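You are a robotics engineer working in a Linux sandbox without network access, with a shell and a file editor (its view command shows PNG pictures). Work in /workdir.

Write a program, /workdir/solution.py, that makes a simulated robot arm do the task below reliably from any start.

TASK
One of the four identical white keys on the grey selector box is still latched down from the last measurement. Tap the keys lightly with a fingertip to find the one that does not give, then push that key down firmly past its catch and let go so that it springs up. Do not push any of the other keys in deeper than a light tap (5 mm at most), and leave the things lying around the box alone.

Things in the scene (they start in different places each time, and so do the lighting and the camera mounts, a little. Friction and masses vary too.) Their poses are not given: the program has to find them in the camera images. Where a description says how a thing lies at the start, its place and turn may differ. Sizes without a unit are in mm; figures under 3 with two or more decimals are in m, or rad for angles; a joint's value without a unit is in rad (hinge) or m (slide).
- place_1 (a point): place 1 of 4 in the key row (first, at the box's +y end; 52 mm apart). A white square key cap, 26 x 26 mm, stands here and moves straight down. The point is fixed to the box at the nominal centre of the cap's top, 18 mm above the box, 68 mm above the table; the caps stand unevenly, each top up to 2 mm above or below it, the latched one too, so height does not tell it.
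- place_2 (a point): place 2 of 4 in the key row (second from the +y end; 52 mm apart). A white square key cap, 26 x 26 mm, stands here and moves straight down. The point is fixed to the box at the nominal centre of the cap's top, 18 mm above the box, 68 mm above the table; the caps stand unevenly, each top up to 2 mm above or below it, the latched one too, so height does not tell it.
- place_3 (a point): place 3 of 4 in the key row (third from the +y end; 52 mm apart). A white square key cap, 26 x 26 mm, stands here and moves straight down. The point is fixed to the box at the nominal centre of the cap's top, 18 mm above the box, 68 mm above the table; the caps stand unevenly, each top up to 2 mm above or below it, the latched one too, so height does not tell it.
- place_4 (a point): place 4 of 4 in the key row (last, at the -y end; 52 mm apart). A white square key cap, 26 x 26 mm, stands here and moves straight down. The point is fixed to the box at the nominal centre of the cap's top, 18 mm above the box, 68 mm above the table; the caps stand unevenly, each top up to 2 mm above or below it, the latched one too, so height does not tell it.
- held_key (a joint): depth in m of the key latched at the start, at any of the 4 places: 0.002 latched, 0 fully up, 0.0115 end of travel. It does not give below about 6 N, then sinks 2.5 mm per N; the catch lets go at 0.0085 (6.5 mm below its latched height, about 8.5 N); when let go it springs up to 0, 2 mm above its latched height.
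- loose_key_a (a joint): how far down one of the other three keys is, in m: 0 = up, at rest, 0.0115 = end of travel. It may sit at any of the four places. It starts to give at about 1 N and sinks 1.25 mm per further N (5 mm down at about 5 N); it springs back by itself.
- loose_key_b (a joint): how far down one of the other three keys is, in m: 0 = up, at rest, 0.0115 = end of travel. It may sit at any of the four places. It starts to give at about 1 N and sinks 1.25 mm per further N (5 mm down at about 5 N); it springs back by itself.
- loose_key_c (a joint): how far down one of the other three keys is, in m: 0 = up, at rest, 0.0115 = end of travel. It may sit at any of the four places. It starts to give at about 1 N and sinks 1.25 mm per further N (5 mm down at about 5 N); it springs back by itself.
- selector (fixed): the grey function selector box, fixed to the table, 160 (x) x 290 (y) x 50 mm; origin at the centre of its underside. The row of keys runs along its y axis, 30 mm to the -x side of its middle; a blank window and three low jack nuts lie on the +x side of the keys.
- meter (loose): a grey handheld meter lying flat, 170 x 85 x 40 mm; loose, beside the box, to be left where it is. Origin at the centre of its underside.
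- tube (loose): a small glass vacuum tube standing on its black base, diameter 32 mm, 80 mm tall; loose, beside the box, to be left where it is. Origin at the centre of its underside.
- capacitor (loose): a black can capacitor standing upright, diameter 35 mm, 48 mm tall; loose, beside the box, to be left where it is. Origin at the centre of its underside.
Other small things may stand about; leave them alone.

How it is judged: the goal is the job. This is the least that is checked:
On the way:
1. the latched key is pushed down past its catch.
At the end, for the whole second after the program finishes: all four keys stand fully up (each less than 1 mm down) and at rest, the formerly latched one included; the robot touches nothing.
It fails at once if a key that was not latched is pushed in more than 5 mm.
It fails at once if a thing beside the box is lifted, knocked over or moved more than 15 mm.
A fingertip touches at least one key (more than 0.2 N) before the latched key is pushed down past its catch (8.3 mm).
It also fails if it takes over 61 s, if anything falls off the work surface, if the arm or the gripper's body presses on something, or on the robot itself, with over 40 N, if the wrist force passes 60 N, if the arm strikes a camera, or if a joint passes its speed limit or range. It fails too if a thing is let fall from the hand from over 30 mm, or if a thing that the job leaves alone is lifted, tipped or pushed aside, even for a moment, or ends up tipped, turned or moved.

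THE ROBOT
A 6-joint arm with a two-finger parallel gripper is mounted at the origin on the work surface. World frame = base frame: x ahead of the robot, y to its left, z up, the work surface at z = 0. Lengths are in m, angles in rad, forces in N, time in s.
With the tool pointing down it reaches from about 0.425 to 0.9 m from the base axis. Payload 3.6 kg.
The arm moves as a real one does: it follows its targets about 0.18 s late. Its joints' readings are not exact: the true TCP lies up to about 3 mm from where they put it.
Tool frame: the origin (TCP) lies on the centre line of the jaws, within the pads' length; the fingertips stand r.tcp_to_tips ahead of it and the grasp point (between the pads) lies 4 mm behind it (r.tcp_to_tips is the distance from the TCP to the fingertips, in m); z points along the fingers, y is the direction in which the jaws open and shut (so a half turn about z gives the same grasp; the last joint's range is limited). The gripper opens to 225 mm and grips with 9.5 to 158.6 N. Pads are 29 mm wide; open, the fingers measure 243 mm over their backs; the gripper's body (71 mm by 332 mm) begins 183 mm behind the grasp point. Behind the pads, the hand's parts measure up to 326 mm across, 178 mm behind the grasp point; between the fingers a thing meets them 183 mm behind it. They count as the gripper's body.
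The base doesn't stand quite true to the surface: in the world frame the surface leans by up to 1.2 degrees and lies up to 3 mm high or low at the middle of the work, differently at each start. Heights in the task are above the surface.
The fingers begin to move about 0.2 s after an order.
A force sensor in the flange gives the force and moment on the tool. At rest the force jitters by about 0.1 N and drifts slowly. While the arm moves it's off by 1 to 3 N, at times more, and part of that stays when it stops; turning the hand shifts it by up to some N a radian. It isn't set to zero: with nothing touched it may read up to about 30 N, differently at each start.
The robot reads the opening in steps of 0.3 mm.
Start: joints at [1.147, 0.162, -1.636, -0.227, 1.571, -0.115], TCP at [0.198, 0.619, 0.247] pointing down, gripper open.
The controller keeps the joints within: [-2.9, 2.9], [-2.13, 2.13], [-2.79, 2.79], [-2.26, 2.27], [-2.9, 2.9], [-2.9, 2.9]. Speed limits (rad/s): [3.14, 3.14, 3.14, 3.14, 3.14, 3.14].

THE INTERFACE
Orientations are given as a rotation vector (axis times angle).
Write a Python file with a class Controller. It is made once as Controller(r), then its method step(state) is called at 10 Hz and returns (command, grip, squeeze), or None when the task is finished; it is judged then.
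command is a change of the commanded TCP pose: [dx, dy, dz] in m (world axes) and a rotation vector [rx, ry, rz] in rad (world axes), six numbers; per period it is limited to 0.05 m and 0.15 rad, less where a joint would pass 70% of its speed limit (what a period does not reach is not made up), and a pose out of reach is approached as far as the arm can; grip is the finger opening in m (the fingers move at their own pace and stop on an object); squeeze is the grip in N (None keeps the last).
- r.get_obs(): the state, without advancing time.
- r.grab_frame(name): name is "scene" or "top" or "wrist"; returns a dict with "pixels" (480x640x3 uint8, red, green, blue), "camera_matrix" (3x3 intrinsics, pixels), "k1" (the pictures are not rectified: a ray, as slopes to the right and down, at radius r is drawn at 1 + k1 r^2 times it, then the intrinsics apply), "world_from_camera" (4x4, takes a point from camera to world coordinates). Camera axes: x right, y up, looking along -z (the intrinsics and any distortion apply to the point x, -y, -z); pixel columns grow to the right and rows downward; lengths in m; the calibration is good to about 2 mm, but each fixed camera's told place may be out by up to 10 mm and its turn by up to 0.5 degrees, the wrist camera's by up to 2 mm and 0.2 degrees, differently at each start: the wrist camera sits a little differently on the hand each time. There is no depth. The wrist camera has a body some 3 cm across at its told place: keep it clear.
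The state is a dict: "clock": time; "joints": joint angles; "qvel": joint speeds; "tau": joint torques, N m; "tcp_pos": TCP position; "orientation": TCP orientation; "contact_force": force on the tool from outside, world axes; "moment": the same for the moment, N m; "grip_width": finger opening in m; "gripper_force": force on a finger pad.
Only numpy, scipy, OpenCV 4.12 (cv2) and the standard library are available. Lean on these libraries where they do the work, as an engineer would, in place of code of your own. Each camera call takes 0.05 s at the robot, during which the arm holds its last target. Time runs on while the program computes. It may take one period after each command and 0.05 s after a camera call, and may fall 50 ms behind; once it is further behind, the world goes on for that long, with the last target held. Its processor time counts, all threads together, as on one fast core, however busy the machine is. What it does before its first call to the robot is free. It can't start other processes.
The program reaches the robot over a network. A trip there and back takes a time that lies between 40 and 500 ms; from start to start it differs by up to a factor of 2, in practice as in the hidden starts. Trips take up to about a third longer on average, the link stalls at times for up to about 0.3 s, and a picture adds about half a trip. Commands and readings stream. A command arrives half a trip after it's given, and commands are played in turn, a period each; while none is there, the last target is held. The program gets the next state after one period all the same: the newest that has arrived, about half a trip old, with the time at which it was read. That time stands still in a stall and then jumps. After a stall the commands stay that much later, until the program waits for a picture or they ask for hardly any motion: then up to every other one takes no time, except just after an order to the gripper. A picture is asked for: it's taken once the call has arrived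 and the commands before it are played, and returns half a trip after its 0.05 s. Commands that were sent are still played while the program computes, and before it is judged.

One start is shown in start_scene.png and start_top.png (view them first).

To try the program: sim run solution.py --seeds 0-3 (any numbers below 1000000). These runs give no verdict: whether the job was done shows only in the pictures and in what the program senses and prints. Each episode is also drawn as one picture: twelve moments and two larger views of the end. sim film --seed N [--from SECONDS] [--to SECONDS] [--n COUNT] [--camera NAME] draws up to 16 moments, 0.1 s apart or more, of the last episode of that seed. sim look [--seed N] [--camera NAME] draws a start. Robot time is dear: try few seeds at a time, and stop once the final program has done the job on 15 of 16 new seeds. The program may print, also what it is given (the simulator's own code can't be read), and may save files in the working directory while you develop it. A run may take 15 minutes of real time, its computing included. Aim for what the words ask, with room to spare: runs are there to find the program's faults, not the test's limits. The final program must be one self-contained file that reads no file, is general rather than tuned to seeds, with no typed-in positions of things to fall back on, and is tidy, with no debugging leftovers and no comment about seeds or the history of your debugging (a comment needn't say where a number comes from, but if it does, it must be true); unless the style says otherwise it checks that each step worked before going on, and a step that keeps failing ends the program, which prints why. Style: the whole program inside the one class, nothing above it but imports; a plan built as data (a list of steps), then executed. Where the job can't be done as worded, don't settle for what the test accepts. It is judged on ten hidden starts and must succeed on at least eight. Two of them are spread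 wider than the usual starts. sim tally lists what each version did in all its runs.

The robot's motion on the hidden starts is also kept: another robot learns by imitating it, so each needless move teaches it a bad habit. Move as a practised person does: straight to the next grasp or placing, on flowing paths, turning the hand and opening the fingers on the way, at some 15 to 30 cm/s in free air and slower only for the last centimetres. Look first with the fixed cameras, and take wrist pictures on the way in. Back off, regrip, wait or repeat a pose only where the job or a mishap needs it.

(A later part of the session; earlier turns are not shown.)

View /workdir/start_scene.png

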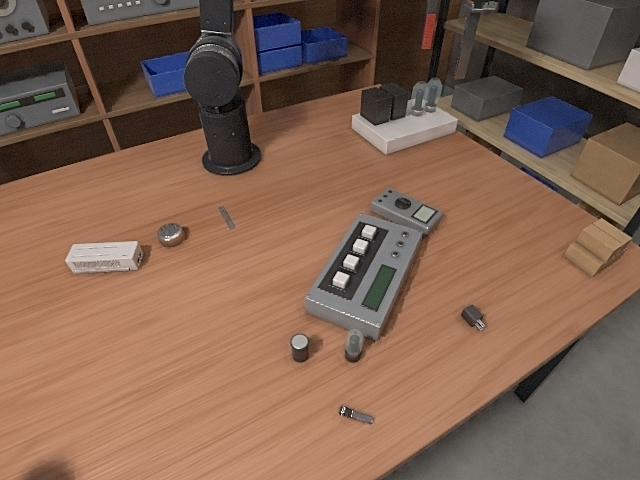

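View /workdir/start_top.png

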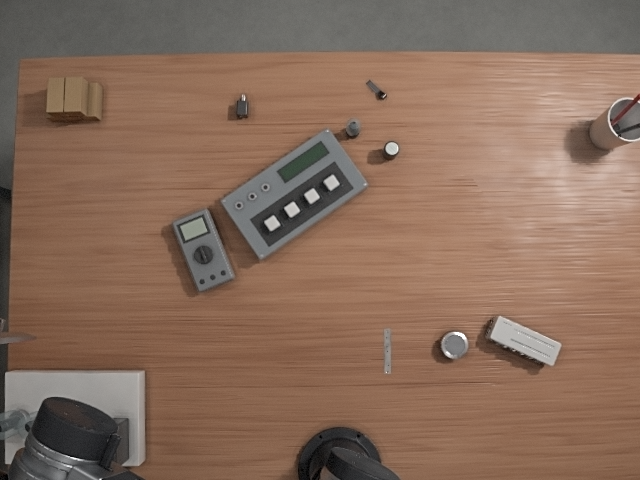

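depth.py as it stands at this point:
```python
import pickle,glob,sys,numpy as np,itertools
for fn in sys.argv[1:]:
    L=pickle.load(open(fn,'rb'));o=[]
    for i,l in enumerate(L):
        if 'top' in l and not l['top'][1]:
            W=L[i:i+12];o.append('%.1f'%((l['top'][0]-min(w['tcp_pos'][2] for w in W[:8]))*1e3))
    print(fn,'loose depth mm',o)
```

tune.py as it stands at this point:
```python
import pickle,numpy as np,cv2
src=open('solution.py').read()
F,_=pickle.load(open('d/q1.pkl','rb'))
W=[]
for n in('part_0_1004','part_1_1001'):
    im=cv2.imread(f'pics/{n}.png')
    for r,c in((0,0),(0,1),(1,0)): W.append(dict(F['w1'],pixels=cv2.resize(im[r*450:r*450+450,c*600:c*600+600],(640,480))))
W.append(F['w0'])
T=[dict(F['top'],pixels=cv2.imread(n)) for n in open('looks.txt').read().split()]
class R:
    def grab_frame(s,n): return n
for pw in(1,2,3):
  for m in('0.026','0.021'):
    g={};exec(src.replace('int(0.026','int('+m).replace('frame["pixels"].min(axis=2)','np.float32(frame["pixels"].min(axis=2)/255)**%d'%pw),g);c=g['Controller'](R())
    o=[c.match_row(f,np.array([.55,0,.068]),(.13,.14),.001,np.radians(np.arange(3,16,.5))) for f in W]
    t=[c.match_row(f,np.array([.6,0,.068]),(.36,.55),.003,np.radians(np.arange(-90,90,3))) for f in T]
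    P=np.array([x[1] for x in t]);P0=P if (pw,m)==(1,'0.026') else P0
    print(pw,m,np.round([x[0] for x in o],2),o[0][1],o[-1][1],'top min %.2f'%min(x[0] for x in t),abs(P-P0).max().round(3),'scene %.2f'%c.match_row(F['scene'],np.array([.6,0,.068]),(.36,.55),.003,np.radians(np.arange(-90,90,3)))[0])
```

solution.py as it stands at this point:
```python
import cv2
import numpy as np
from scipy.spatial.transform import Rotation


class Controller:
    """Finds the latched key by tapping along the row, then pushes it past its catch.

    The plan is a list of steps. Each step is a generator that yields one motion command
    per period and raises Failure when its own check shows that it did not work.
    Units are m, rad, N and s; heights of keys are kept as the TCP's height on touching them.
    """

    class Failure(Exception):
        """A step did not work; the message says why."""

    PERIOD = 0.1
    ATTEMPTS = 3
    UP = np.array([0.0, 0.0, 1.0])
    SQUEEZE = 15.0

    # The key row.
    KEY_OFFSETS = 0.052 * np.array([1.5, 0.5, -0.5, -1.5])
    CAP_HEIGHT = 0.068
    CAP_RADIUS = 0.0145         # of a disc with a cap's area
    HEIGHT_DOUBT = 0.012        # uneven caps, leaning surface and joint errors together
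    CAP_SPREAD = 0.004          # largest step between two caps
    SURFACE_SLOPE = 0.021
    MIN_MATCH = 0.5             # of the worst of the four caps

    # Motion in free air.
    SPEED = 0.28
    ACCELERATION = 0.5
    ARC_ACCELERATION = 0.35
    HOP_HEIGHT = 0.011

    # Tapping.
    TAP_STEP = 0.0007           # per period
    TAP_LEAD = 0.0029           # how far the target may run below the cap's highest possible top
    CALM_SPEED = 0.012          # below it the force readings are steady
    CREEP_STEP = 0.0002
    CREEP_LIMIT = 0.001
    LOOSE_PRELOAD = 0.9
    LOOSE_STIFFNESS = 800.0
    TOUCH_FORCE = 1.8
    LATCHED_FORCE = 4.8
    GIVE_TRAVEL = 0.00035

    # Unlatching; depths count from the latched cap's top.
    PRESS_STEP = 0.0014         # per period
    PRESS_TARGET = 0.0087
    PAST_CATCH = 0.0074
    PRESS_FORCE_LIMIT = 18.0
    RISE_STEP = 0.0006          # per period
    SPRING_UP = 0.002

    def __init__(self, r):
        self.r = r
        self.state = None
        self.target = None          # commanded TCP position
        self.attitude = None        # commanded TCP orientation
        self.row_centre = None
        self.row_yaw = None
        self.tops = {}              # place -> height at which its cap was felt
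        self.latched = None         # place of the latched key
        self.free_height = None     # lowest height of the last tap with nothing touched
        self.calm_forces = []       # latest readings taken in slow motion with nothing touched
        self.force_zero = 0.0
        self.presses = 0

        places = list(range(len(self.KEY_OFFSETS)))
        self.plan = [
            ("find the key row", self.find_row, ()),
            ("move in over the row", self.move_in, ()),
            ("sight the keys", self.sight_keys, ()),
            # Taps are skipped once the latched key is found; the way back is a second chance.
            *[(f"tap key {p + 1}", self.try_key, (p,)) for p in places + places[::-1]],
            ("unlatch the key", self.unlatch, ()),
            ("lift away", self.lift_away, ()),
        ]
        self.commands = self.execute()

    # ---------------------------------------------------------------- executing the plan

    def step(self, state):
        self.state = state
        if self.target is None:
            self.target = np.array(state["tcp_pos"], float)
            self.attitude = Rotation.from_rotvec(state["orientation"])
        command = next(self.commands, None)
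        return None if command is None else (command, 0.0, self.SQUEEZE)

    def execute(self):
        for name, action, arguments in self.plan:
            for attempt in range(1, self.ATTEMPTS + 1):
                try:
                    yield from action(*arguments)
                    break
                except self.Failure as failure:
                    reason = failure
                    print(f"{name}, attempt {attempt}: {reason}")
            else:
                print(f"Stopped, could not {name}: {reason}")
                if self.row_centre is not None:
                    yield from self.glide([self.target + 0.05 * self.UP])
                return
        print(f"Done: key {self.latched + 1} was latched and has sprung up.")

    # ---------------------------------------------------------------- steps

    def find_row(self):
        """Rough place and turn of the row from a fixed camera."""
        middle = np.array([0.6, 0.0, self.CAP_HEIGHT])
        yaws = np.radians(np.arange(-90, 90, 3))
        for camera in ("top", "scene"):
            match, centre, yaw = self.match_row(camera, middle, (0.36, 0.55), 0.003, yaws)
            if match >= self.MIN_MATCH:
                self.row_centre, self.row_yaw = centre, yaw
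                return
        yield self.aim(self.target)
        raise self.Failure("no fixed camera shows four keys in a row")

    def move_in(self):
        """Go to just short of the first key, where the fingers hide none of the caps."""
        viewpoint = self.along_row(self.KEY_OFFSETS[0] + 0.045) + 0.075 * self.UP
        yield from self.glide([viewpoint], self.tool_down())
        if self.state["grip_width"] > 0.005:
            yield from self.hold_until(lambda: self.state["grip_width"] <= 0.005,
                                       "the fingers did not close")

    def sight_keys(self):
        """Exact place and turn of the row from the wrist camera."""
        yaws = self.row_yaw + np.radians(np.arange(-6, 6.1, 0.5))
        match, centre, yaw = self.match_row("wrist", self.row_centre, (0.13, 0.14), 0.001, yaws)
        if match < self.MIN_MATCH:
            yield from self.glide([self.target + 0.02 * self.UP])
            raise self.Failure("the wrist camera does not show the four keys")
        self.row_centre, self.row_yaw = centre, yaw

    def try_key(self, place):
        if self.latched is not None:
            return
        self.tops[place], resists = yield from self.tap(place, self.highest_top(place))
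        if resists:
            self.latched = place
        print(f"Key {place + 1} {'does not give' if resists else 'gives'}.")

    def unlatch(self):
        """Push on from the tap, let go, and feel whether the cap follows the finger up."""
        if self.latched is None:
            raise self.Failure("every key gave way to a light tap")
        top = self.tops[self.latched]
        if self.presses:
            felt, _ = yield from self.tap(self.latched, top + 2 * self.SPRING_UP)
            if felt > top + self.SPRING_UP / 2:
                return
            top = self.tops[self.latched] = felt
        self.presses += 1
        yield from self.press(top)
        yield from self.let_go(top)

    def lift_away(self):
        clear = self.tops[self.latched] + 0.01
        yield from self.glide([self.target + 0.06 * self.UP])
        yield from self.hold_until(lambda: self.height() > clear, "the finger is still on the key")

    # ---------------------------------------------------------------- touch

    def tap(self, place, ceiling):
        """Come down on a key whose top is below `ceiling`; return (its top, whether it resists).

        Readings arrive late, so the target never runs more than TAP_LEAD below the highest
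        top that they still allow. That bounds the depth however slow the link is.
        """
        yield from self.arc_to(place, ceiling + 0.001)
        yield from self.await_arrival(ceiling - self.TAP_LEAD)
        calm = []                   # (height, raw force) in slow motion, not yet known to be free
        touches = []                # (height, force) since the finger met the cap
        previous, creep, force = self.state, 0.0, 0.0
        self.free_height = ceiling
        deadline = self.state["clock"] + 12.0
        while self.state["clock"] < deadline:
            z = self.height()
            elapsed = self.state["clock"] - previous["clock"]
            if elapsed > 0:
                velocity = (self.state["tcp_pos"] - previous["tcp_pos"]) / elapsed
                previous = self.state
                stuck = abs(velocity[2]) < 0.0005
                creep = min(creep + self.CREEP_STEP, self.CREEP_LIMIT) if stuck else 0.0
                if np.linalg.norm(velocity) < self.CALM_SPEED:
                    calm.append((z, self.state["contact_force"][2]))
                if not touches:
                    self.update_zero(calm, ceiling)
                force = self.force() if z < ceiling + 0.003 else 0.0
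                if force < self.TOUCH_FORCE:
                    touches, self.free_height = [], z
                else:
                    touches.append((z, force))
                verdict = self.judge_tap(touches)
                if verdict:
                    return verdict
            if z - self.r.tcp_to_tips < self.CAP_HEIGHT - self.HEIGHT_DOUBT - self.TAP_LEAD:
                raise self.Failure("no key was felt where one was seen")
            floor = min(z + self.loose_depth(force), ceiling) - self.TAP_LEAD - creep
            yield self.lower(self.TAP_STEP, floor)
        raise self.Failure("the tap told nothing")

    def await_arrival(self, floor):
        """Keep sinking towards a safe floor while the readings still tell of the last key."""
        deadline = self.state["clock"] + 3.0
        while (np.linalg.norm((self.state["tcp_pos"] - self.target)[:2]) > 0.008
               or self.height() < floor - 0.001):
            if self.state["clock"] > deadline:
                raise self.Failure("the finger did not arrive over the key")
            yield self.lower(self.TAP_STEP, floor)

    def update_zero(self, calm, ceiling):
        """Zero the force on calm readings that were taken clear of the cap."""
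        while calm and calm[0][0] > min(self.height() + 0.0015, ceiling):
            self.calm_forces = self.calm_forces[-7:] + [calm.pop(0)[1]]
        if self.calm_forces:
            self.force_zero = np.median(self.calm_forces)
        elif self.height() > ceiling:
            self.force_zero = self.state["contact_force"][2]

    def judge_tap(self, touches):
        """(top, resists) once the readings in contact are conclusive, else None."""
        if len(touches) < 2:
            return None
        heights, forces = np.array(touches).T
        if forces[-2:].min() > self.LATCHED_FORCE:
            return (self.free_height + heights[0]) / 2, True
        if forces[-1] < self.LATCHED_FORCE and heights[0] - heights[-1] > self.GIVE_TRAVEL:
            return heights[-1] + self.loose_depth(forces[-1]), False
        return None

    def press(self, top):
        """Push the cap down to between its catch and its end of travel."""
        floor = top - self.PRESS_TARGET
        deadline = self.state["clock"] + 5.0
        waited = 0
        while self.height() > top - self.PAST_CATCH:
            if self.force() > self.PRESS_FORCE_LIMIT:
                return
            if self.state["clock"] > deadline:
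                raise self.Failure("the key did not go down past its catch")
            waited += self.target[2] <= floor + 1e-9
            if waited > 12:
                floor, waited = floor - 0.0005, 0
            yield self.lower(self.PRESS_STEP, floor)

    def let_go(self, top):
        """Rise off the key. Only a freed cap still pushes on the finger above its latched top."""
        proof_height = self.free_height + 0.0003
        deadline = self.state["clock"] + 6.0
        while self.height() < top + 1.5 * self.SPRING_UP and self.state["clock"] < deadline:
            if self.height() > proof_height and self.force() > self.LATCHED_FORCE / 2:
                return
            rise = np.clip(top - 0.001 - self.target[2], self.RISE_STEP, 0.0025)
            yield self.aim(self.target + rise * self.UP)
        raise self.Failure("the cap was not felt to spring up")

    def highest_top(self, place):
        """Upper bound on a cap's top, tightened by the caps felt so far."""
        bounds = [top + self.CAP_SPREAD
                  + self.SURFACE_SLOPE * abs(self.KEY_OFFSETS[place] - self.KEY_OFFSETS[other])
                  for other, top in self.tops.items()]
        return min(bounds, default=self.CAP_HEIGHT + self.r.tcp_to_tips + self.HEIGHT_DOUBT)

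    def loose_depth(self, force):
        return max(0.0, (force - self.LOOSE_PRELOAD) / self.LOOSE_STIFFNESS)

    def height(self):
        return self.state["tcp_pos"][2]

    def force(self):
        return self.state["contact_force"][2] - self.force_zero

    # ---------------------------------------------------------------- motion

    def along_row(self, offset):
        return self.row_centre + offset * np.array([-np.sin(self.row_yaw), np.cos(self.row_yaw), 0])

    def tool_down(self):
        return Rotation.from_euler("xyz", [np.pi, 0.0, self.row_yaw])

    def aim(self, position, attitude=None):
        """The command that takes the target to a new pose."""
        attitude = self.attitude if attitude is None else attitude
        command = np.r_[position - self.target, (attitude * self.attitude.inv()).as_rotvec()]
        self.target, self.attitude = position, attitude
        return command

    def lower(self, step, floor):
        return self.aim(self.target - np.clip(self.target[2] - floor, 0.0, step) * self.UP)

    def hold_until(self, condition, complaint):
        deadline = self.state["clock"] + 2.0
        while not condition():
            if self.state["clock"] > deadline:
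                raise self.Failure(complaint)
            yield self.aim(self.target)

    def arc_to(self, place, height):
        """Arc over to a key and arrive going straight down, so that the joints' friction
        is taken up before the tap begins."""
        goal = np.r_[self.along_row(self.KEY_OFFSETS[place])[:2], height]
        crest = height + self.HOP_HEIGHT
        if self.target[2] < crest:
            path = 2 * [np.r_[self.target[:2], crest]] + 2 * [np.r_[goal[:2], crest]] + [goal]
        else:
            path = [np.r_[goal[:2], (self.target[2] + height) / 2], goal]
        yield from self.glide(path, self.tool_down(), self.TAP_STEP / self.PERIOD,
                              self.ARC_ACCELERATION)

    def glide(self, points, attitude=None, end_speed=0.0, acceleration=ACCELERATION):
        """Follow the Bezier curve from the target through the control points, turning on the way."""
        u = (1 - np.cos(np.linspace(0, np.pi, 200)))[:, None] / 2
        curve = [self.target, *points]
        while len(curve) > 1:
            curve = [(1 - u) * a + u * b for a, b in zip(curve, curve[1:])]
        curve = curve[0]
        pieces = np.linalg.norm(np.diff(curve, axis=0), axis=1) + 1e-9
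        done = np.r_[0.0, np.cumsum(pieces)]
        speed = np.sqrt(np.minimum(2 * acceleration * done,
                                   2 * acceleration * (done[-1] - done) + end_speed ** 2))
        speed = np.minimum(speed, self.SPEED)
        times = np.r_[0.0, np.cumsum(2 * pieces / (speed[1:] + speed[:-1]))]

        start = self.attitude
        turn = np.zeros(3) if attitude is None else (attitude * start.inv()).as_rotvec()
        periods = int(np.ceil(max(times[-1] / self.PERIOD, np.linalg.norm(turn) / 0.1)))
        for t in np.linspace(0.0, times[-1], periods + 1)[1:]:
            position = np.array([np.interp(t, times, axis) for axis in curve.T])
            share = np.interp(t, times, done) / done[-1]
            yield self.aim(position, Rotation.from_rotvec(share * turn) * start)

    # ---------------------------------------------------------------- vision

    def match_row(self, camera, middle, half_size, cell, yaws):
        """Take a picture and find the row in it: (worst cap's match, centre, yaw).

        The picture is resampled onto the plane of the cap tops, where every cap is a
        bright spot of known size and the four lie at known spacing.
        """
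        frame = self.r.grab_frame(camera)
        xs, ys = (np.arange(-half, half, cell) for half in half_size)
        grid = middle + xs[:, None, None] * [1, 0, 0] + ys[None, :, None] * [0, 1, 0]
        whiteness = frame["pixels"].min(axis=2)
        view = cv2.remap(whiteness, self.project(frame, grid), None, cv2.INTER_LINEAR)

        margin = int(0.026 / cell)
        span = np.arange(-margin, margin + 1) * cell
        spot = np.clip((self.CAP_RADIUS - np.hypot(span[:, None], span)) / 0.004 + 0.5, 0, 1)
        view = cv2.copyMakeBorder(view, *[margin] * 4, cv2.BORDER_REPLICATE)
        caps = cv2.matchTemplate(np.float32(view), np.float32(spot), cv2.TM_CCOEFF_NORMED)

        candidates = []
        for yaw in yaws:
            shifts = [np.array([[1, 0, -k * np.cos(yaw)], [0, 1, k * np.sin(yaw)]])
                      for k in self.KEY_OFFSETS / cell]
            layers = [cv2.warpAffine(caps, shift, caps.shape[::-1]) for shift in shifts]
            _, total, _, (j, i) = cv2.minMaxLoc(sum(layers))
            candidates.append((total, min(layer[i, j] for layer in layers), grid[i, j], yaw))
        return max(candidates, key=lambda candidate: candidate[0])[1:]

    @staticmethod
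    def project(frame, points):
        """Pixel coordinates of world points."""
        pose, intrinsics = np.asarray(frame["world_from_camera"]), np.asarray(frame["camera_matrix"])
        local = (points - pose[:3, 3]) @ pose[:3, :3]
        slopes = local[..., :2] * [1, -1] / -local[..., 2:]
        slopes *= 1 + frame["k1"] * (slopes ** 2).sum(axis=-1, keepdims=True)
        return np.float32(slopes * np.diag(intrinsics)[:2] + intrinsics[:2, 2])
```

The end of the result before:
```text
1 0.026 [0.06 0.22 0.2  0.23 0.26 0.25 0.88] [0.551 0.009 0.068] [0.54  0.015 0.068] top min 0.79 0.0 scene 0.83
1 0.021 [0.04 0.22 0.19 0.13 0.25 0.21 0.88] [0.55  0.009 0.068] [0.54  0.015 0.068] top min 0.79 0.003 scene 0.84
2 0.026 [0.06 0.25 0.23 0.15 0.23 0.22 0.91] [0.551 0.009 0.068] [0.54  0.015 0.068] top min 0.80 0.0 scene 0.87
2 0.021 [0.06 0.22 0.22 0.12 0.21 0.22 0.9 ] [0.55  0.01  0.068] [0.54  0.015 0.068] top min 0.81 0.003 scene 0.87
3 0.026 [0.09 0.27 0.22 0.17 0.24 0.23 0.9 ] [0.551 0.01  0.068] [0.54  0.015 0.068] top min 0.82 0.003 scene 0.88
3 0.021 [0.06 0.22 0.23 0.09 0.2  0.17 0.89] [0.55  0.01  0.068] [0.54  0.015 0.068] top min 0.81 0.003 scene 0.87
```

```bash
cd /workdir; cat solution.py > devW.py; cat >> devW.py <<'E'
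import pickle
_Base=Controller
class Controller(_Base):
    def step(s,st):
        return None if getattr(s,'over',0) else super().step(st)
    def sight_keys(s):
        pickle.dump((s.r.grab_frame('wrist'),s.row_centre,s.row_yaw),open('d/w_%d_%d.pkl'%tuple(s.row_centre[:2]*1e3),'wb'));s.over=1
        yield s.aim(s.target)
E
for s in 1001 1004 519 535; do sim run devW.py --seeds $s | head -1; done
python3 - <<'E'
s=open('tune.py').read()
a=s.index('W=[]');b=s.index('T=[')
s=s[:a]+"import glob\nW=[pickle.load(open(n,'rb')) for n in sorted(glob.glob('d/w_*'))]\ncv2.imwrite('m.png',np.vstack([np.hstack([cv2.resize(w[0]['pixels'][140:320,310:630,::-1],None,fx=2,fy=2) for w in W[i:i+2]]) for i in(0,2)]))\n"+s[b:]
s=s.replace("c.match_row(f,np.array([.55,0,.068]),(.13,.14),.001,np.radians(np.arange(3,16,.5))) for f in W","c.match_row(f,p,(.13,.14),.001,y+np.radians(np.arange(-6,6.1,.5))) for f,p,y in W").replace("o[0][1],o[-1][1]","np.round([x[1][:2]*1e3 for x in o]).ravel()").replace("(1,2,3)","(1,2,3,4)")
open('tune.py','w').write(s)
E
python3 tune.py
```

View /workdir/m.png

```text
seed 1001: ran (5.33 s, 0.06 s of it while the program computed)
seed 1004: ran (4.68 s)
seed 519: ran (5.17 s, 0.05 s of it while the program computed)
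seed 535: ran (4.68 s)
1 0.026 [0.63 0.61 0.86 0.87] [ 427. -209.  476.  -86.  563. -196.  600.  -30.] top min 0.79 0.0 scene 0.83
1 0.021 [0.66 0.72 0.91 0.87] [ 427. -209.  475.  -87.  563. -196.  600.  -31.] top min 0.79 0.003 scene 0.84
2 0.026 [0.7  0.67 0.9  0.9 ] [ 427. -209.  476.  -86.  563. -196.  600.  -31.] top min 0.80 0.0 scene 0.87
2 0.021 [0.72 0.76 0.92 0.9 ] [ 428. -209.  475.  -87.  563. -196.  600.  -31.] top min 0.81 0.003 scene 0.87
3 0.026 [0.75 0.71 0.91 0.92] [ 427. -209.  476.  -86.  563. -196.  600.  -31.] top min 0.82 0.003 scene 0.88
3 0.021 [0.77 0.79 0.92 0.91] [ 428. -209.  475.  -87.  563. -196.  600.  -31.] top min 0.81 0.003 scene 0.87
4 0.026 [0.78 0.75 0.92 0.91] [ 427. -209.  476.  -86.  563. -196.  600.  -31.] top min 0.82 0.003 scene 0.88
4 0.021 [0.79 0.81 0.92 0.9 ] [ 428. -209.  475.  -87.  563. -196.  600.  -31.] top min 0.80 0.003 scene 0.87
```

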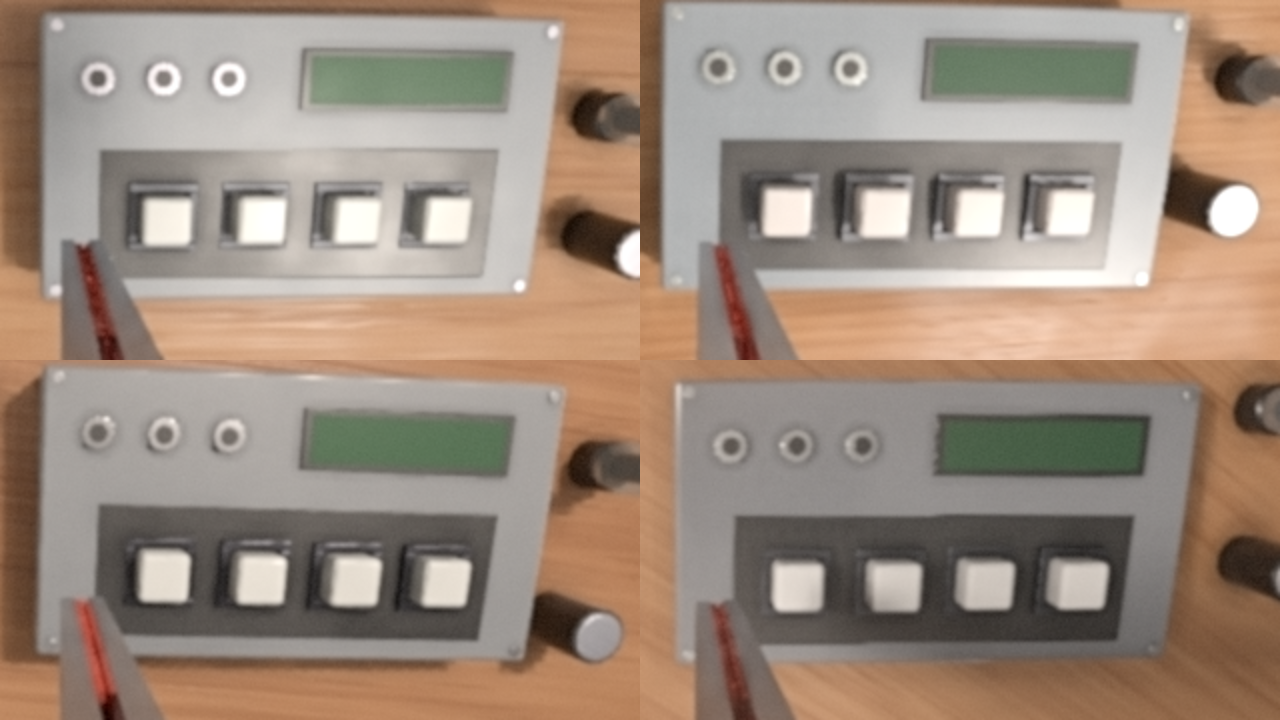

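```bash
cd /workdir; python3 - <<'E'
s=open('solution.py').read()
def rep(a,b):
    global s
    assert s.count(a)==1,a
    s=s.replace(a,b)
rep('''whiteness = frame["pixels"].min(axis=2)''','''whiteness = np.float32(frame["pixels"].min(axis=2) / 255) ** 3   # cubed to subdue glare''')
rep("int(0.026 / cell)","int(0.021 / cell)")
rep("np.float32(view), np","view, np")
rep("MIN_MATCH = 0.5 ","MIN_MATCH = 0.45")
open('solution.py','w').write(s)
E
rm d/r_*; cat solution.py wrap.txt > dev.py; sim run dev.py --seeds 2000-2007 | grep -v -e drawn -e 'Key ' -e printed; python3 depth.py d/r_*
```

```text
seed 2000: ran (10.67 s, 0.05 s of it while the program computed)
  peaks (forces smoothed over 0.04 s; joint_speed as a share of its limit): {'wrist_N': 11.53, 'joint_speed': 0.2}
    top 0.90 [ 0.45  -0.049  0.068] 3.0
    wrist 0.91 [ 0.447 -0.052  0.068] 3.0
     tap 0 ceil 88.0 top 78.3 free 78.6 F 6.2  t 3.0-6.1
     proof at +1.05 F 4.4; deepest 8.02
    Done: key 1 was latched and has sprung up.
    d/r_447_-51.pkl
seed 2001: ran (17.94 s, 0.06 s of it while the program computed)
  peaks (forces smoothed over 0.04 s; joint_speed as a share of its limit): {'wrist_N': 11.46, 'joint_speed': 0.18}
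    top 0.91 [ 0.606 -0.019  0.068] 39.0
    wrist 0.90 [ 0.602 -0.024  0.068] 39.0
     tap 0 ceil 88.0 top 73.2 free 72.4 F 2.3  t 3.0-7.2
     tap 1 ceil 78.3 top 73.1 free 72.4 F 2.4  t 7.2-10.0
     tap 2 ceil 78.2 top 73.9 free 74.5 F 6.0  t 10.0-12.8
     proof at +1.37 F 4.4; deepest 7.90
    Done: key 3 was latched and has sprung up.
    d/r_602_-23.pkl
seed 2002: ran (18.99 s, 0.06 s of it while the program computed)
  peaks (forces smoothed over 0.04 s; joint_speed as a share of its limit): {'wrist_N': 12.17, 'joint_speed': 0.18}
    top 0.91 [0.477 0.107 0.068] -27.0
    wrist 0.92 [0.477 0.096 0.068] -26.0
     tap 0 ceil 88.0 top 77.2 free 76.6 F 2.5  t 2.7-6.2
     tap 1 ceil 82.3 top 77.3 free 76.1 F 2.7  t 6.2-9.0
     tap 2 ceil 82.4 top 74.9 free 73.9 F 2.5  t 9.0-12.2
     tap 3 ceil 80.0 top 76.6 free 76.9 F 6.0  t 12.2-14.4
     proof at +0.71 F 4.3; deepest 8.02
    Done: key 4 was latched and has sprung up.
    d/r_477_96.pkl
seed 2003: ran (18.71 s)
  peaks (forces smoothed over 0.04 s; joint_speed as a share of its limit): {'wrist_N': 12.0, 'joint_speed': 0.17}
    top 0.88 [0.468 0.119 0.068] 0.0
    wrist 0.88 [0.475 0.118 0.068] -1.5
     tap 0 ceil 88.0 top 67.4 free 66.9 F 2.4  t 2.4-7.6
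     tap 1 ceil 72.5 top 70.2 free 69.1 F 2.6  t 7.6-9.7
     tap 2 ceil 73.6 top 69.3 free 68.8 F 2.2  t 9.7-12.0
     tap 3 ceil 74.4 top 70.6 free 70.9 F 7.2  t 12.0-14.1
     proof at +0.69 F 4.7; deepest 7.90
    Done: key 4 was latched and has sprung up.
    d/r_475_118.pkl
seed 2004: ran (11.34 s, 0.07 s of it while the program computed)
  peaks (forces smoothed over 0.04 s; joint_speed as a share of its limit): {'wrist_N': 12.27, 'joint_speed': 0.22}
    top 0.84 [ 0.459 -0.115  0.068] 24.0
    wrist 0.93 [ 0.458 -0.115  0.068] 23.5
     tap 0 ceil 88.0 top 77.1 free 77.4 F 6.3  t 3.2-6.8
     proof at +1.00 F 4.1; deepest 8.11
    Done: key 1 was latched and has sprung up.
    d/r_458_-114.pkl
seed 2005: ran (12.43 s)
  peaks (forces smoothed over 0.04 s; joint_speed as a share of its limit): {'wrist_N': 13.48, 'joint_speed': 0.16}
    top 0.86 [ 0.624 -0.058  0.068] -6.0
    wrist 0.92 [ 0.625 -0.065  0.068] -4.5
     tap 0 ceil 88.0 top 74.0 free 74.6 F 6.6  t 3.3-7.5
     proof at +1.01 F 5.0; deepest 7.72
    Done: key 1 was latched and has sprung up.
    d/r_625_-64.pkl
seed 2006: ran (12.8 s, 0.06 s of it while the program computed)
  peaks (forces smoothed over 0.04 s; joint_speed as a share of its limit): {'wrist_N': 11.97, 'joint_speed': 0.15}
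    top 0.88 [ 0.642 -0.01   0.068] -6.0
    wrist 0.88 [ 0.633 -0.007  0.068] -5.5
     tap 0 ceil 88.0 top 71.0 free 71.3 F 6.5  t 3.4-7.9
     proof at +0.63 F 5.2; deepest 7.82
    Done: key 1 was latched and has sprung up.
    d/r_633_-6.pkl
seed 2007: ran (12.27 s, 0.07 s of it while the program computed)
  peaks (forces smoothed over 0.04 s; joint_speed as a share of its limit): {'wrist_N': 12.07, 'joint_speed': 0.16}
    top 0.89 [ 0.639 -0.097  0.068] -15.0
    wrist 0.84 [ 0.636 -0.103  0.068] -15.5
     tap 0 ceil 88.0 top 74.4 free 74.6 F 6.2  t 3.6-7.5
     proof at +0.80 F 4.2; deepest 7.86
    Done: key 1 was latched and has sprung up.
    d/r_636_-102.pkl
8 run
d/r_447_-51.pkl loose depth mm []
d/r_458_-114.pkl loose depth mm []
d/r_475_118.pkl loose depth mm ['2.1', '2.6', '2.1']
d/r_477_96.pkl loose depth mm ['2.5', '2.6', '2.6']
d/r_602_-23.pkl loose depth mm ['2.3', '2.1']
d/r_625_-64.pkl loose depth mm []
d/r_633_-6.pkl loose depth mm []
d/r_636_-102.pkl loose depth mm []
```

```bash
cd /workdir; mkdir -p d/a; mv d/r_* d/a; sim run dev.py --seeds 2008-2015 | grep -v -e 'Key ' -e printed; python3 depth.py d/r_*
```

```text
seed 2008: ran (11.11 s, 0.07 s of it while the program computed)
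  peaks (forces smoothed over 0.04 s; joint_speed as a share of its limit): {'wrist_N': 11.5, 'joint_speed': 0.15}
    top 0.88 [0.528 0.119 0.068] -12.0
    wrist 0.89 [0.533 0.127 0.068] -12.5
     tap 0 ceil 88.0 top 73.3 free 73.7 F 6.4  t 2.7-6.4
     proof at +0.78 F 4.7; deepest 8.04
    Done: key 1 was latched and has sprung up.
    d/r_533_127.pkl
seed 2009: ran (16.57 s, 0.07 s of it while the program computed)
  peaks (forces smoothed over 0.04 s; joint_speed as a share of its limit): {'wrist_N': 11.46, 'joint_speed': 0.17}
    top 0.83 [0.474 0.05  0.068] -9.0
    wrist 0.93 [0.481 0.037 0.068] -10.0
     tap 0 ceil 88.0 top 77.0 free 76.4 F 2.5  t 2.8-6.7
     tap 1 ceil 82.1 top 75.0 free 73.9 F 2.6  t 6.7-9.6
     tap 2 ceil 80.1 top 76.0 free 76.2 F 6.3  t 9.6-11.8
     proof at +1.02 F 4.4; deepest 7.96
    Done: key 3 was latched and has sprung up.
    d/r_481_37.pkl
seed 2010: ran (14.87 s, 0.06 s of it while the program computed)
  peaks (forces smoothed over 0.04 s; joint_speed as a share of its limit): {'wrist_N': 12.15, 'joint_speed': 0.15}
    top 0.90 [0.555 0.092 0.068] -30.0
    wrist 0.88 [0.57  0.086 0.068] -29.0
     tap 0 ceil 88.0 top 72.3 free 71.4 F 2.3  t 3.0-7.6
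     tap 1 ceil 77.4 top 72.3 free 72.5 F 6.1  t 7.6-10.1
     proof at +0.78 F 4.7; deepest 7.91
    Done: key 2 was latched and has sprung up.
    d/r_570_86.pkl
seed 2011: ran (17.84 s, 0.06 s of it while the program computed)
  peaks (forces smoothed over 0.04 s; joint_speed as a share of its limit): {'wrist_N': 12.2, 'joint_speed': 0.18}
    top 0.90 [ 0.489 -0.103  0.068] -30.0
    wrist 0.86 [ 0.489 -0.1    0.068] -30.5
     tap 0 ceil 88.0 top 71.9 free 71.0 F 2.5  t 3.4-8.2
     tap 1 ceil 77.0 top 73.3 free 72.3 F 2.5  t 8.2-10.8
     tap 2 ceil 78.1 top 72.9 free 73.6 F 7.1  t 10.8-13.3
     proof at +1.33 F 4.3; deepest 7.92
    Done: key 3 was latched and has sprung up.
    d/r_489_-99.pkl
seed 2012: ran (13.66 s, 0.06 s of it while the program computed)
  peaks (forces smoothed over 0.04 s; joint_speed as a share of its limit): {'wrist_N': 12.1, 'joint_speed': 0.21}
    top 0.86 [ 0.408 -0.148  0.068] -36.0
    wrist 0.92 [ 0.417 -0.14   0.068] -34.5
     tap 0 ceil 88.0 top 73.7 free 73.3 F 2.3  t 3.4-7.2
     tap 1 ceil 78.8 top 75.6 free 75.8 F 6.4  t 7.2-9.4
     proof at +0.76 F 4.5; deepest 7.95
    Done: key 2 was latched and has sprung up.
    d/r_417_-139.pkl
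seed 2013: ran (12.19 s, 0.05 s of it while the program computed)
  peaks (forces smoothed over 0.04 s; joint_speed as a share of its limit): {'wrist_N': 12.38, 'joint_speed': 0.18}
    top 0.88 [ 0.597 -0.118  0.068] 18.0
    wrist 0.79 [ 0.599 -0.113  0.068] 16.5
     tap 0 ceil 88.0 top 75.3 free 75.5 F 6.4  t 3.4-7.2
     proof at +0.82 F 5.2; deepest 8.07
    Done: key 1 was latched and has sprung up.
    d/r_599_-112.pkl
seed 2014: ran (13.35 s, 0.06 s of it while the program computed)
  peaks (forces smoothed over 0.04 s; joint_speed as a share of its limit): {'wrist_N': 12.11, 'joint_speed': 0.15}
    top 0.89 [0.543 0.104 0.068] 3.0
    wrist 0.88 [0.548 0.11  0.068] 3.5
     tap 0 ceil 88.0 top 75.9 free 74.9 F 2.7  t 2.7-6.3
     tap 1 ceil 81.0 top 76.5 free 76.9 F 6.1  t 6.3-8.7
     proof at +0.61 F 4.8; deepest 7.93
    Done: key 2 was latched and has sprung up.
    d/r_548_110.pkl
seed 2015: ran (14.54 s, 0.06 s of it while the program computed)
  peaks (forces smoothed over 0.04 s; joint_speed as a share of its limit): {'wrist_N': 11.54, 'joint_speed': 0.19}
    top 0.86 [ 0.525 -0.013  0.068] 21.0
    wrist 0.92 [ 0.517 -0.01   0.068] 22.0
     tap 0 ceil 88.0 top 69.5 free 68.8 F 2.3  t 2.9-8.1
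     tap 1 ceil 74.6 top 72.8 free 73.2 F 6.1  t 8.1-10.0
     proof at +0.72 F 4.5; deepest 7.83
    Done: key 2 was latched and has sprung up.
    d/r_517_-9.pkl
seed 2008 drawn, picture: /workdir/pics/film_38_2008.png
seed 2009 drawn, picture: /workdir/pics/film_38_2009.png
seed 2010 drawn, picture: /workdir/pics/film_38_2010.png
seed 2011 drawn, picture: /workdir/pics/film_38_2011.png
seed 2012 drawn, picture: /workdir/pics/film_38_2012.png
seed 2013 drawn, picture: /workdir/pics/film_38_2013.png
seed 2014 drawn, picture: /workdir/pics/film_38_2014.png
seed 2015 drawn, picture: /workdir/pics/film_38_2015.png
8 run
d/r_417_-139.pkl loose depth mm ['2.1']
d/r_481_37.pkl loose depth mm ['2.4', '2.6']
d/r_489_-99.pkl loose depth mm ['2.4', '2.4']
d/r_517_-9.pkl loose depth mm ['2.2']
d/r_533_127.pkl loose depth mm []
d/r_548_110.pkl loose depth mm ['2.6']
d/r_570_86.pkl loose depth mm ['2.7']
d/r_599_-112.pkl loose depth mm []
```

View /workdir/pics/film_38_2011.png

```bash
cd /workdir; sim run solution.py --seeds 2016; mkdir -p dev; mv probe*.py dev*.py vis.py off.py plot.py zero.py tune.py depth.py wrap.txt looks.txt m.png d dev/; cat solution.py; sim tally | tail -8
```

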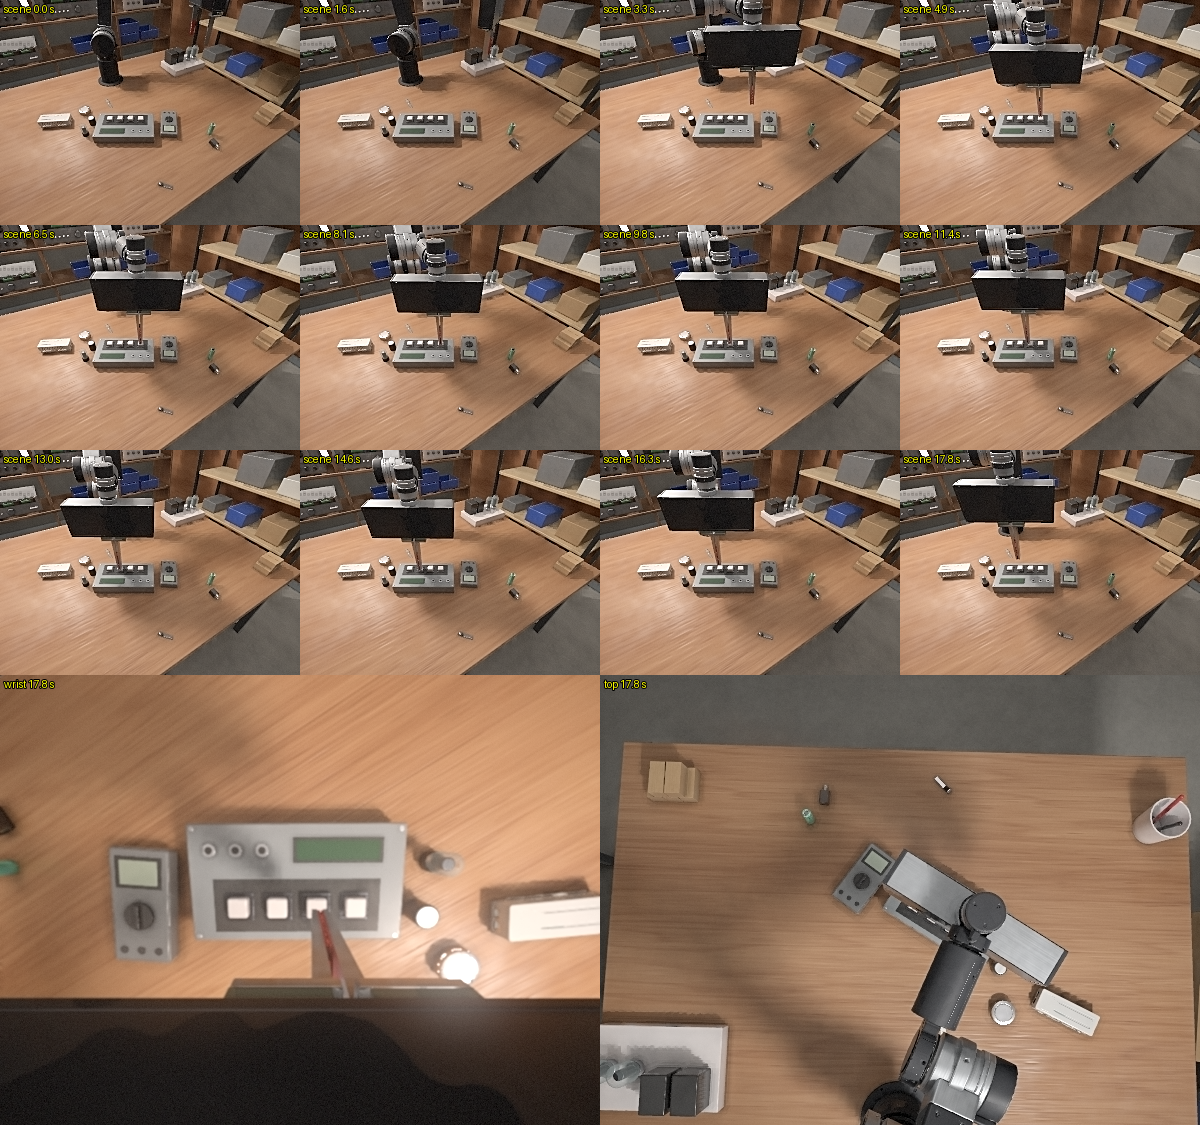

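```text
seed 2016: ran (16.21 s, 0.05 s of it while the program computed)
  peaks (forces smoothed over 0.04 s; joint_speed as a share of its limit): {'wrist_N': 12.31, 'joint_speed': 0.18}
  printed:
    Key 1 gives.
    Key 2 gives.
    Key 3 does not give.
    Done: key 3 was latched and has sprung up.
seed 2016 drawn, picture: /workdir/pics/film_39_2016.png
1 run
import cv2
import numpy as np
from scipy.spatial.transform import Rotation


class Controller:
    """Finds the latched key by tapping along the row, then pushes it past its catch.

    The plan is a list of steps. Each step is a generator that yields one motion command
    per period and raises Failure when its own check shows that it did not work.
    Units are m, rad, N and s; heights of keys are kept as the TCP's height on touching them.
    """

    class Failure(Exception):
        """A step did not work; the message says why."""

    PERIOD = 0.1
    ATTEMPTS = 3
    UP = np.array([0.0, 0.0, 1.0])
    SQUEEZE = 15.0

    # The key row.
    KEY_OFFSETS = 0.052 * np.array([1.5, 0.5, -0.5, -1.5])
    CAP_HEIGHT = 0.068
    CAP_RADIUS = 0.0145         # of a disc with a cap's area
    HEIGHT_DOUBT = 0.012        # uneven caps, leaning surface and joint errors together
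    CAP_SPREAD = 0.004          # largest step between two caps
    SURFACE_SLOPE = 0.021
    MIN_MATCH = 0.45            # of the worst of the four caps

    # Motion in free air.
    SPEED = 0.28
    ACCELERATION = 0.5
    ARC_ACCELERATION = 0.35
    HOP_HEIGHT = 0.011

    # Tapping.
    TAP_STEP = 0.0007           # per period
    TAP_LEAD = 0.0029           # how far the target may run below the cap's highest possible top
    CALM_SPEED = 0.012          # below it the force readings are steady
    CREEP_STEP = 0.0002
    CREEP_LIMIT = 0.001
    LOOSE_PRELOAD = 0.9
    LOOSE_STIFFNESS = 800.0
    TOUCH_FORCE = 1.8
    LATCHED_FORCE = 4.8
    GIVE_TRAVEL = 0.00035

    # Unlatching; depths count from the latched cap's top.
    PRESS_STEP = 0.0014         # per period
    PRESS_TARGET = 0.0087
    PAST_CATCH = 0.0074
    PRESS_FORCE_LIMIT = 18.0
    RISE_STEP = 0.0006          # per period
    SPRING_UP = 0.002

    def __init__(self, r):
        self.r = r
        self.state = None
        self.target = None          # commanded TCP position
        self.attitude = None        # commanded TCP orientation
        self.row_centre = None
        self.row_yaw = None
        self.tops = {}              # place -> height at which its cap was felt
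        self.latched = None         # place of the latched key
        self.free_height = None     # lowest height of the last tap with nothing touched
        self.calm_forces = []       # latest readings taken in slow motion with nothing touched
        self.force_zero = 0.0
        self.presses = 0

        places = list(range(len(self.KEY_OFFSETS)))
        self.plan = [
            ("find the key row", self.find_row, ()),
            ("move in over the row", self.move_in, ()),
            ("sight the keys", self.sight_keys, ()),
            # Taps are skipped once the latched key is found; the way back is a second chance.
            *[(f"tap key {p + 1}", self.try_key, (p,)) for p in places + places[::-1]],
            ("unlatch the key", self.unlatch, ()),
            ("lift away", self.lift_away, ()),
        ]
        self.commands = self.execute()

    # ---------------------------------------------------------------- executing the plan

    def step(self, state):
        self.state = state
        if self.target is None:
            self.target = np.array(state["tcp_pos"], float)
            self.attitude = Rotation.from_rotvec(state["orientation"])
        command = next(self.commands, None)
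        return None if command is None else (command, 0.0, self.SQUEEZE)

    def execute(self):
        for name, action, arguments in self.plan:
            for attempt in range(1, self.ATTEMPTS + 1):
                try:
                    yield from action(*arguments)
                    break
                except self.Failure as failure:
                    reason = failure
                    print(f"{name}, attempt {attempt}: {reason}")
            else:
                print(f"Stopped, could not {name}: {reason}")
                if self.row_centre is not None:
                    yield from self.glide([self.target + 0.05 * self.UP])
                return
        print(f"Done: key {self.latched + 1} was latched and has sprung up.")

    # ---------------------------------------------------------------- steps

    def find_row(self):
        """Rough place and turn of the row from a fixed camera."""
        middle = np.array([0.6, 0.0, self.CAP_HEIGHT])
        yaws = np.radians(np.arange(-90, 90, 3))
        for camera in ("top", "scene"):
            match, centre, yaw = self.match_row(camera, middle, (0.36, 0.55), 0.003, yaws)
            if match >= self.MIN_MATCH:
                self.row_centre, self.row_yaw = centre, yaw
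                return
        yield self.aim(self.target)
        raise self.Failure("no fixed camera shows four keys in a row")

    def move_in(self):
        """Go to just short of the first key, where the fingers hide none of the caps."""
        viewpoint = self.along_row(self.KEY_OFFSETS[0] + 0.045) + 0.075 * self.UP
        yield from self.glide([viewpoint], self.tool_down())
        if self.state["grip_width"] > 0.005:
            yield from self.hold_until(lambda: self.state["grip_width"] <= 0.005,
                                       "the fingers did not close")

    def sight_keys(self):
        """Exact place and turn of the row from the wrist camera."""
        yaws = self.row_yaw + np.radians(np.arange(-6, 6.1, 0.5))
        match, centre, yaw = self.match_row("wrist", self.row_centre, (0.13, 0.14), 0.001, yaws)
        if match < self.MIN_MATCH:
            yield from self.glide([self.target + 0.02 * self.UP])
            raise self.Failure("the wrist camera does not show the four keys")
        self.row_centre, self.row_yaw = centre, yaw

    def try_key(self, place):
        if self.latched is not None:
            return
        self.tops[place], resists = yield from self.tap(place, self.highest_top(place))
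        if resists:
            self.latched = place
        print(f"Key {place + 1} {'does not give' if resists else 'gives'}.")

    def unlatch(self):
        """Push on from the tap, let go, and feel whether the cap follows the finger up."""
        if self.latched is None:
            raise self.Failure("every key gave way to a light tap")
        top = self.tops[self.latched]
        if self.presses:
            felt, _ = yield from self.tap(self.latched, top + 2 * self.SPRING_UP)
            if felt > top + self.SPRING_UP / 2:
                return
            top = self.tops[self.latched] = felt
        self.presses += 1
        yield from self.press(top)
        yield from self.let_go(top)

    def lift_away(self):
        clear = self.tops[self.latched] + 0.01
        yield from self.glide([self.target + 0.06 * self.UP])
        yield from self.hold_until(lambda: self.height() > clear, "the finger is still on the key")

    # ---------------------------------------------------------------- touch

    def tap(self, place, ceiling):
        """Come down on a key whose top is below `ceiling`; return (its top, whether it resists).

        Readings arrive late, so the target never runs more than TAP_LEAD below the highest
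        top that they still allow. That bounds the depth however slow the link is.
        """
        yield from self.arc_to(place, ceiling + 0.001)
        yield from self.await_arrival(ceiling - self.TAP_LEAD)
        calm = []                   # (height, raw force) in slow motion, not yet known to be free
        touches = []                # (height, force) since the finger met the cap
        previous, creep, force = self.state, 0.0, 0.0
        self.free_height = ceiling
        deadline = self.state["clock"] + 12.0
        while self.state["clock"] < deadline:
            z = self.height()
            elapsed = self.state["clock"] - previous["clock"]
            if elapsed > 0:
                velocity = (self.state["tcp_pos"] - previous["tcp_pos"]) / elapsed
                previous = self.state
                stuck = abs(velocity[2]) < 0.0005
                creep = min(creep + self.CREEP_STEP, self.CREEP_LIMIT) if stuck else 0.0
                if np.linalg.norm(velocity) < self.CALM_SPEED:
                    calm.append((z, self.state["contact_force"][2]))
                if not touches:
                    self.update_zero(calm, ceiling)
                force = self.force() if z < ceiling + 0.003 else 0.0
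                if force < self.TOUCH_FORCE:
                    touches, self.free_height = [], z
                else:
                    touches.append((z, force))
                verdict = self.judge_tap(touches)
                if verdict:
                    return verdict
            if z - self.r.tcp_to_tips < self.CAP_HEIGHT - self.HEIGHT_DOUBT - self.TAP_LEAD:
                raise self.Failure("no key was felt where one was seen")
            floor = min(z + self.loose_depth(force), ceiling) - self.TAP_LEAD - creep
            yield self.lower(self.TAP_STEP, floor)
        raise self.Failure("the tap told nothing")

    def await_arrival(self, floor):
        """Keep sinking towards a safe floor while the readings still tell of the last key."""
        deadline = self.state["clock"] + 3.0
        while (np.linalg.norm((self.state["tcp_pos"] - self.target)[:2]) > 0.008
               or self.height() < floor - 0.001):
            if self.state["clock"] > deadline:
                raise self.Failure("the finger did not arrive over the key")
            yield self.lower(self.TAP_STEP, floor)

    def update_zero(self, calm, ceiling):
        """Zero the force on calm readings that were taken clear of the cap."""
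        while calm and calm[0][0] > min(self.height() + 0.0015, ceiling):
            self.calm_forces = self.calm_forces[-7:] + [calm.pop(0)[1]]
        if self.calm_forces:
            self.force_zero = np.median(self.calm_forces)
        elif self.height() > ceiling:
            self.force_zero = self.state["contact_force"][2]

    def judge_tap(self, touches):
        """(top, resists) once the readings in contact are conclusive, else None."""
        if len(touches) < 2:
            return None
        heights, forces = np.array(touches).T
        if forces[-2:].min() > self.LATCHED_FORCE:
            return (self.free_height + heights[0]) / 2, True
        if forces[-1] < self.LATCHED_FORCE and heights[0] - heights[-1] > self.GIVE_TRAVEL:
            return heights[-1] + self.loose_depth(forces[-1]), False
        return None

    def press(self, top):
        """Push the cap down to between its catch and its end of travel."""
        floor = top - self.PRESS_TARGET
        deadline = self.state["clock"] + 5.0
        waited = 0
        while self.height() > top - self.PAST_CATCH:
            if self.force() > self.PRESS_FORCE_LIMIT:
                return
            if self.state["clock"] > deadline:
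                raise self.Failure("the key did not go down past its catch")
            waited += self.target[2] <= floor + 1e-9
            if waited > 12:
                floor, waited = floor - 0.0005, 0
            yield self.lower(self.PRESS_STEP, floor)

    def let_go(self, top):
        """Rise off the key. Only a freed cap still pushes on the finger above its latched top."""
        proof_height = self.free_height + 0.0003
        deadline = self.state["clock"] + 6.0
        while self.height() < top + 1.5 * self.SPRING_UP and self.state["clock"] < deadline:
            if self.height() > proof_height and self.force() > self.LATCHED_FORCE / 2:
                return
            rise = np.clip(top - 0.001 - self.target[2], self.RISE_STEP, 0.0025)
            yield self.aim(self.target + rise * self.UP)
        raise self.Failure("the cap was not felt to spring up")

    def highest_top(self, place):
        """Upper bound on a cap's top, tightened by the caps felt so far."""
        bounds = [top + self.CAP_SPREAD
                  + self.SURFACE_SLOPE * abs(self.KEY_OFFSETS[place] - self.KEY_OFFSETS[other])
                  for other, top in self.tops.items()]
        return min(bounds, default=self.CAP_HEIGHT + self.r.tcp_to_tips + self.HEIGHT_DOUBT)

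    def loose_depth(self, force):
        return max(0.0, (force - self.LOOSE_PRELOAD) / self.LOOSE_STIFFNESS)

    def height(self):
        return self.state["tcp_pos"][2]

    def force(self):
        return self.state["contact_force"][2] - self.force_zero

    # ---------------------------------------------------------------- motion

    def along_row(self, offset):
        return self.row_centre + offset * np.array([-np.sin(self.row_yaw), np.cos(self.row_yaw), 0])

    def tool_down(self):
        return Rotation.from_euler("xyz", [np.pi, 0.0, self.row_yaw])

    def aim(self, position, attitude=None):
        """The command that takes the target to a new pose."""
        attitude = self.attitude if attitude is None else attitude
        command = np.r_[position - self.target, (attitude * self.attitude.inv()).as_rotvec()]
        self.target, self.attitude = position, attitude
        return command

    def lower(self, step, floor):
        return self.aim(self.target - np.clip(self.target[2] - floor, 0.0, step) * self.UP)

    def hold_until(self, condition, complaint):
        deadline = self.state["clock"] + 2.0
        while not condition():
            if self.state["clock"] > deadline:
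                raise self.Failure(complaint)
            yield self.aim(self.target)

    def arc_to(self, place, height):
        """Arc over to a key and arrive going straight down, so that the joints' friction
        is taken up before the tap begins."""
        goal = np.r_[self.along_row(self.KEY_OFFSETS[place])[:2], height]
        crest = height + self.HOP_HEIGHT
        if self.target[2] < crest:
            path = 2 * [np.r_[self.target[:2], crest]] + 2 * [np.r_[goal[:2], crest]] + [goal]
        else:
            path = [np.r_[goal[:2], (self.target[2] + height) / 2], goal]
        yield from self.glide(path, self.tool_down(), self.TAP_STEP / self.PERIOD,
                              self.ARC_ACCELERATION)

    def glide(self, points, attitude=None, end_speed=0.0, acceleration=ACCELERATION):
        """Follow the Bezier curve from the target through the control points, turning on the way."""
        u = (1 - np.cos(np.linspace(0, np.pi, 200)))[:, None] / 2
        curve = [self.target, *points]
        while len(curve) > 1:
            curve = [(1 - u) * a + u * b for a, b in zip(curve, curve[1:])]
        curve = curve[0]
        pieces = np.linalg.norm(np.diff(curve, axis=0), axis=1) + 1e-9
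        done = np.r_[0.0, np.cumsum(pieces)]
        speed = np.sqrt(np.minimum(2 * acceleration * done,
                                   2 * acceleration * (done[-1] - done) + end_speed ** 2))
        speed = np.minimum(speed, self.SPEED)
        times = np.r_[0.0, np.cumsum(2 * pieces / (speed[1:] + speed[:-1]))]

        start = self.attitude
        turn = np.zeros(3) if attitude is None else (attitude * start.inv()).as_rotvec()
        periods = int(np.ceil(max(times[-1] / self.PERIOD, np.linalg.norm(turn) / 0.1)))
        for t in np.linspace(0.0, times[-1], periods + 1)[1:]:
            position = np.array([np.interp(t, times, axis) for axis in curve.T])
            share = np.interp(t, times, done) / done[-1]
            yield self.aim(position, Rotation.from_rotvec(share * turn) * start)

    # ---------------------------------------------------------------- vision

    def match_row(self, camera, middle, half_size, cell, yaws):
        """Take a picture and find the row in it: (worst cap's match, centre, yaw).

        The picture is resampled onto the plane of the cap tops, where every cap is a
        bright spot of known size and the four lie at known spacing.
        """
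        frame = self.r.grab_frame(camera)
        xs, ys = (np.arange(-half, half, cell) for half in half_size)
        grid = middle + xs[:, None, None] * [1, 0, 0] + ys[None, :, None] * [0, 1, 0]
        whiteness = np.float32(frame["pixels"].min(axis=2) / 255) ** 3   # cubed to subdue glare
        view = cv2.remap(whiteness, self.project(frame, grid), None, cv2.INTER_LINEAR)

        margin = int(0.021 / cell)
        span = np.arange(-margin, margin + 1) * cell
        spot = np.clip((self.CAP_RADIUS - np.hypot(span[:, None], span)) / 0.004 + 0.5, 0, 1)
        view = cv2.copyMakeBorder(view, *[margin] * 4, cv2.BORDER_REPLICATE)
        caps = cv2.matchTemplate(view, np.float32(spot), cv2.TM_CCOEFF_NORMED)

        candidates = []
        for yaw in yaws:
            shifts = [np.array([[1, 0, -k * np.cos(yaw)], [0, 1, k * np.sin(yaw)]])
                      for k in self.KEY_OFFSETS / cell]
            layers = [cv2.warpAffine(caps, shift, caps.shape[::-1]) for shift in shifts]
            _, total, _, (j, i) = cv2.minMaxLoc(sum(layers))
            candidates.append((total, min(layer[i, j] for layer in layers), grid[i, j], yaw))
        return max(candidates, key=lambda candidate: candidate[0])[1:]

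    @staticmethod
    def project(frame, points):
        """Pixel coordinates of world points."""
        pose, intrinsics = np.asarray(frame["world_from_camera"]), np.asarray(frame["camera_matrix"])
        local = (points - pose[:3, 3]) @ pose[:3, :3]
        slopes = local[..., :2] * [1, -1] / -local[..., 2:]
        slopes *= 1 + frame["k1"] * (slopes ** 2).sum(axis=-1, keepdims=True)
        return np.float32(slopes * np.diag(intrinsics)[:2] + intrinsics[:2, 2])
version 4, probe3.py: 1 runs, on seeds 5; peak wrist force 4 N, highest fall 0 mm, largest shift of a thing to be left alone 0 mm
version 5, devA.py: 1 runs, on seeds 6; peak wrist force 12 N, highest fall 0 mm, largest shift of a thing to be left alone 0 mm
version 6, devB.py: 1 runs, on seeds 7; peak wrist force 12 N, highest fall 0 mm, largest shift of a thing to be left alone 0 mm
version 7, devB.py: 1 runs, on seeds 3; peak wrist force 12 N, highest fall 0 mm, largest shift of a thing to be left alone 0 mm
version 8, dev.py: 8 runs, on seeds 1000-1007; peak wrist force 13 N, highest fall 0 mm, largest shift of a thing to be left alone 0 mm
version 9, devW.py: 4 runs, on seeds 519,535,1001,1004; peak wrist force 4 N, highest fall 0 mm, largest shift of a thing to be left alone 0 mm
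version 10, dev.py: 16 runs, on seeds 2000-2015; peak wrist force 14 N, highest fall 0 mm, largest shift of a thing to be left alone 0 mm
version 11, solution.py as it stands: 1 runs, on seeds 2016; peak wrist force 12 N, highest fall 0 mm, largest shift of a thing to be left alone 0 mm
```

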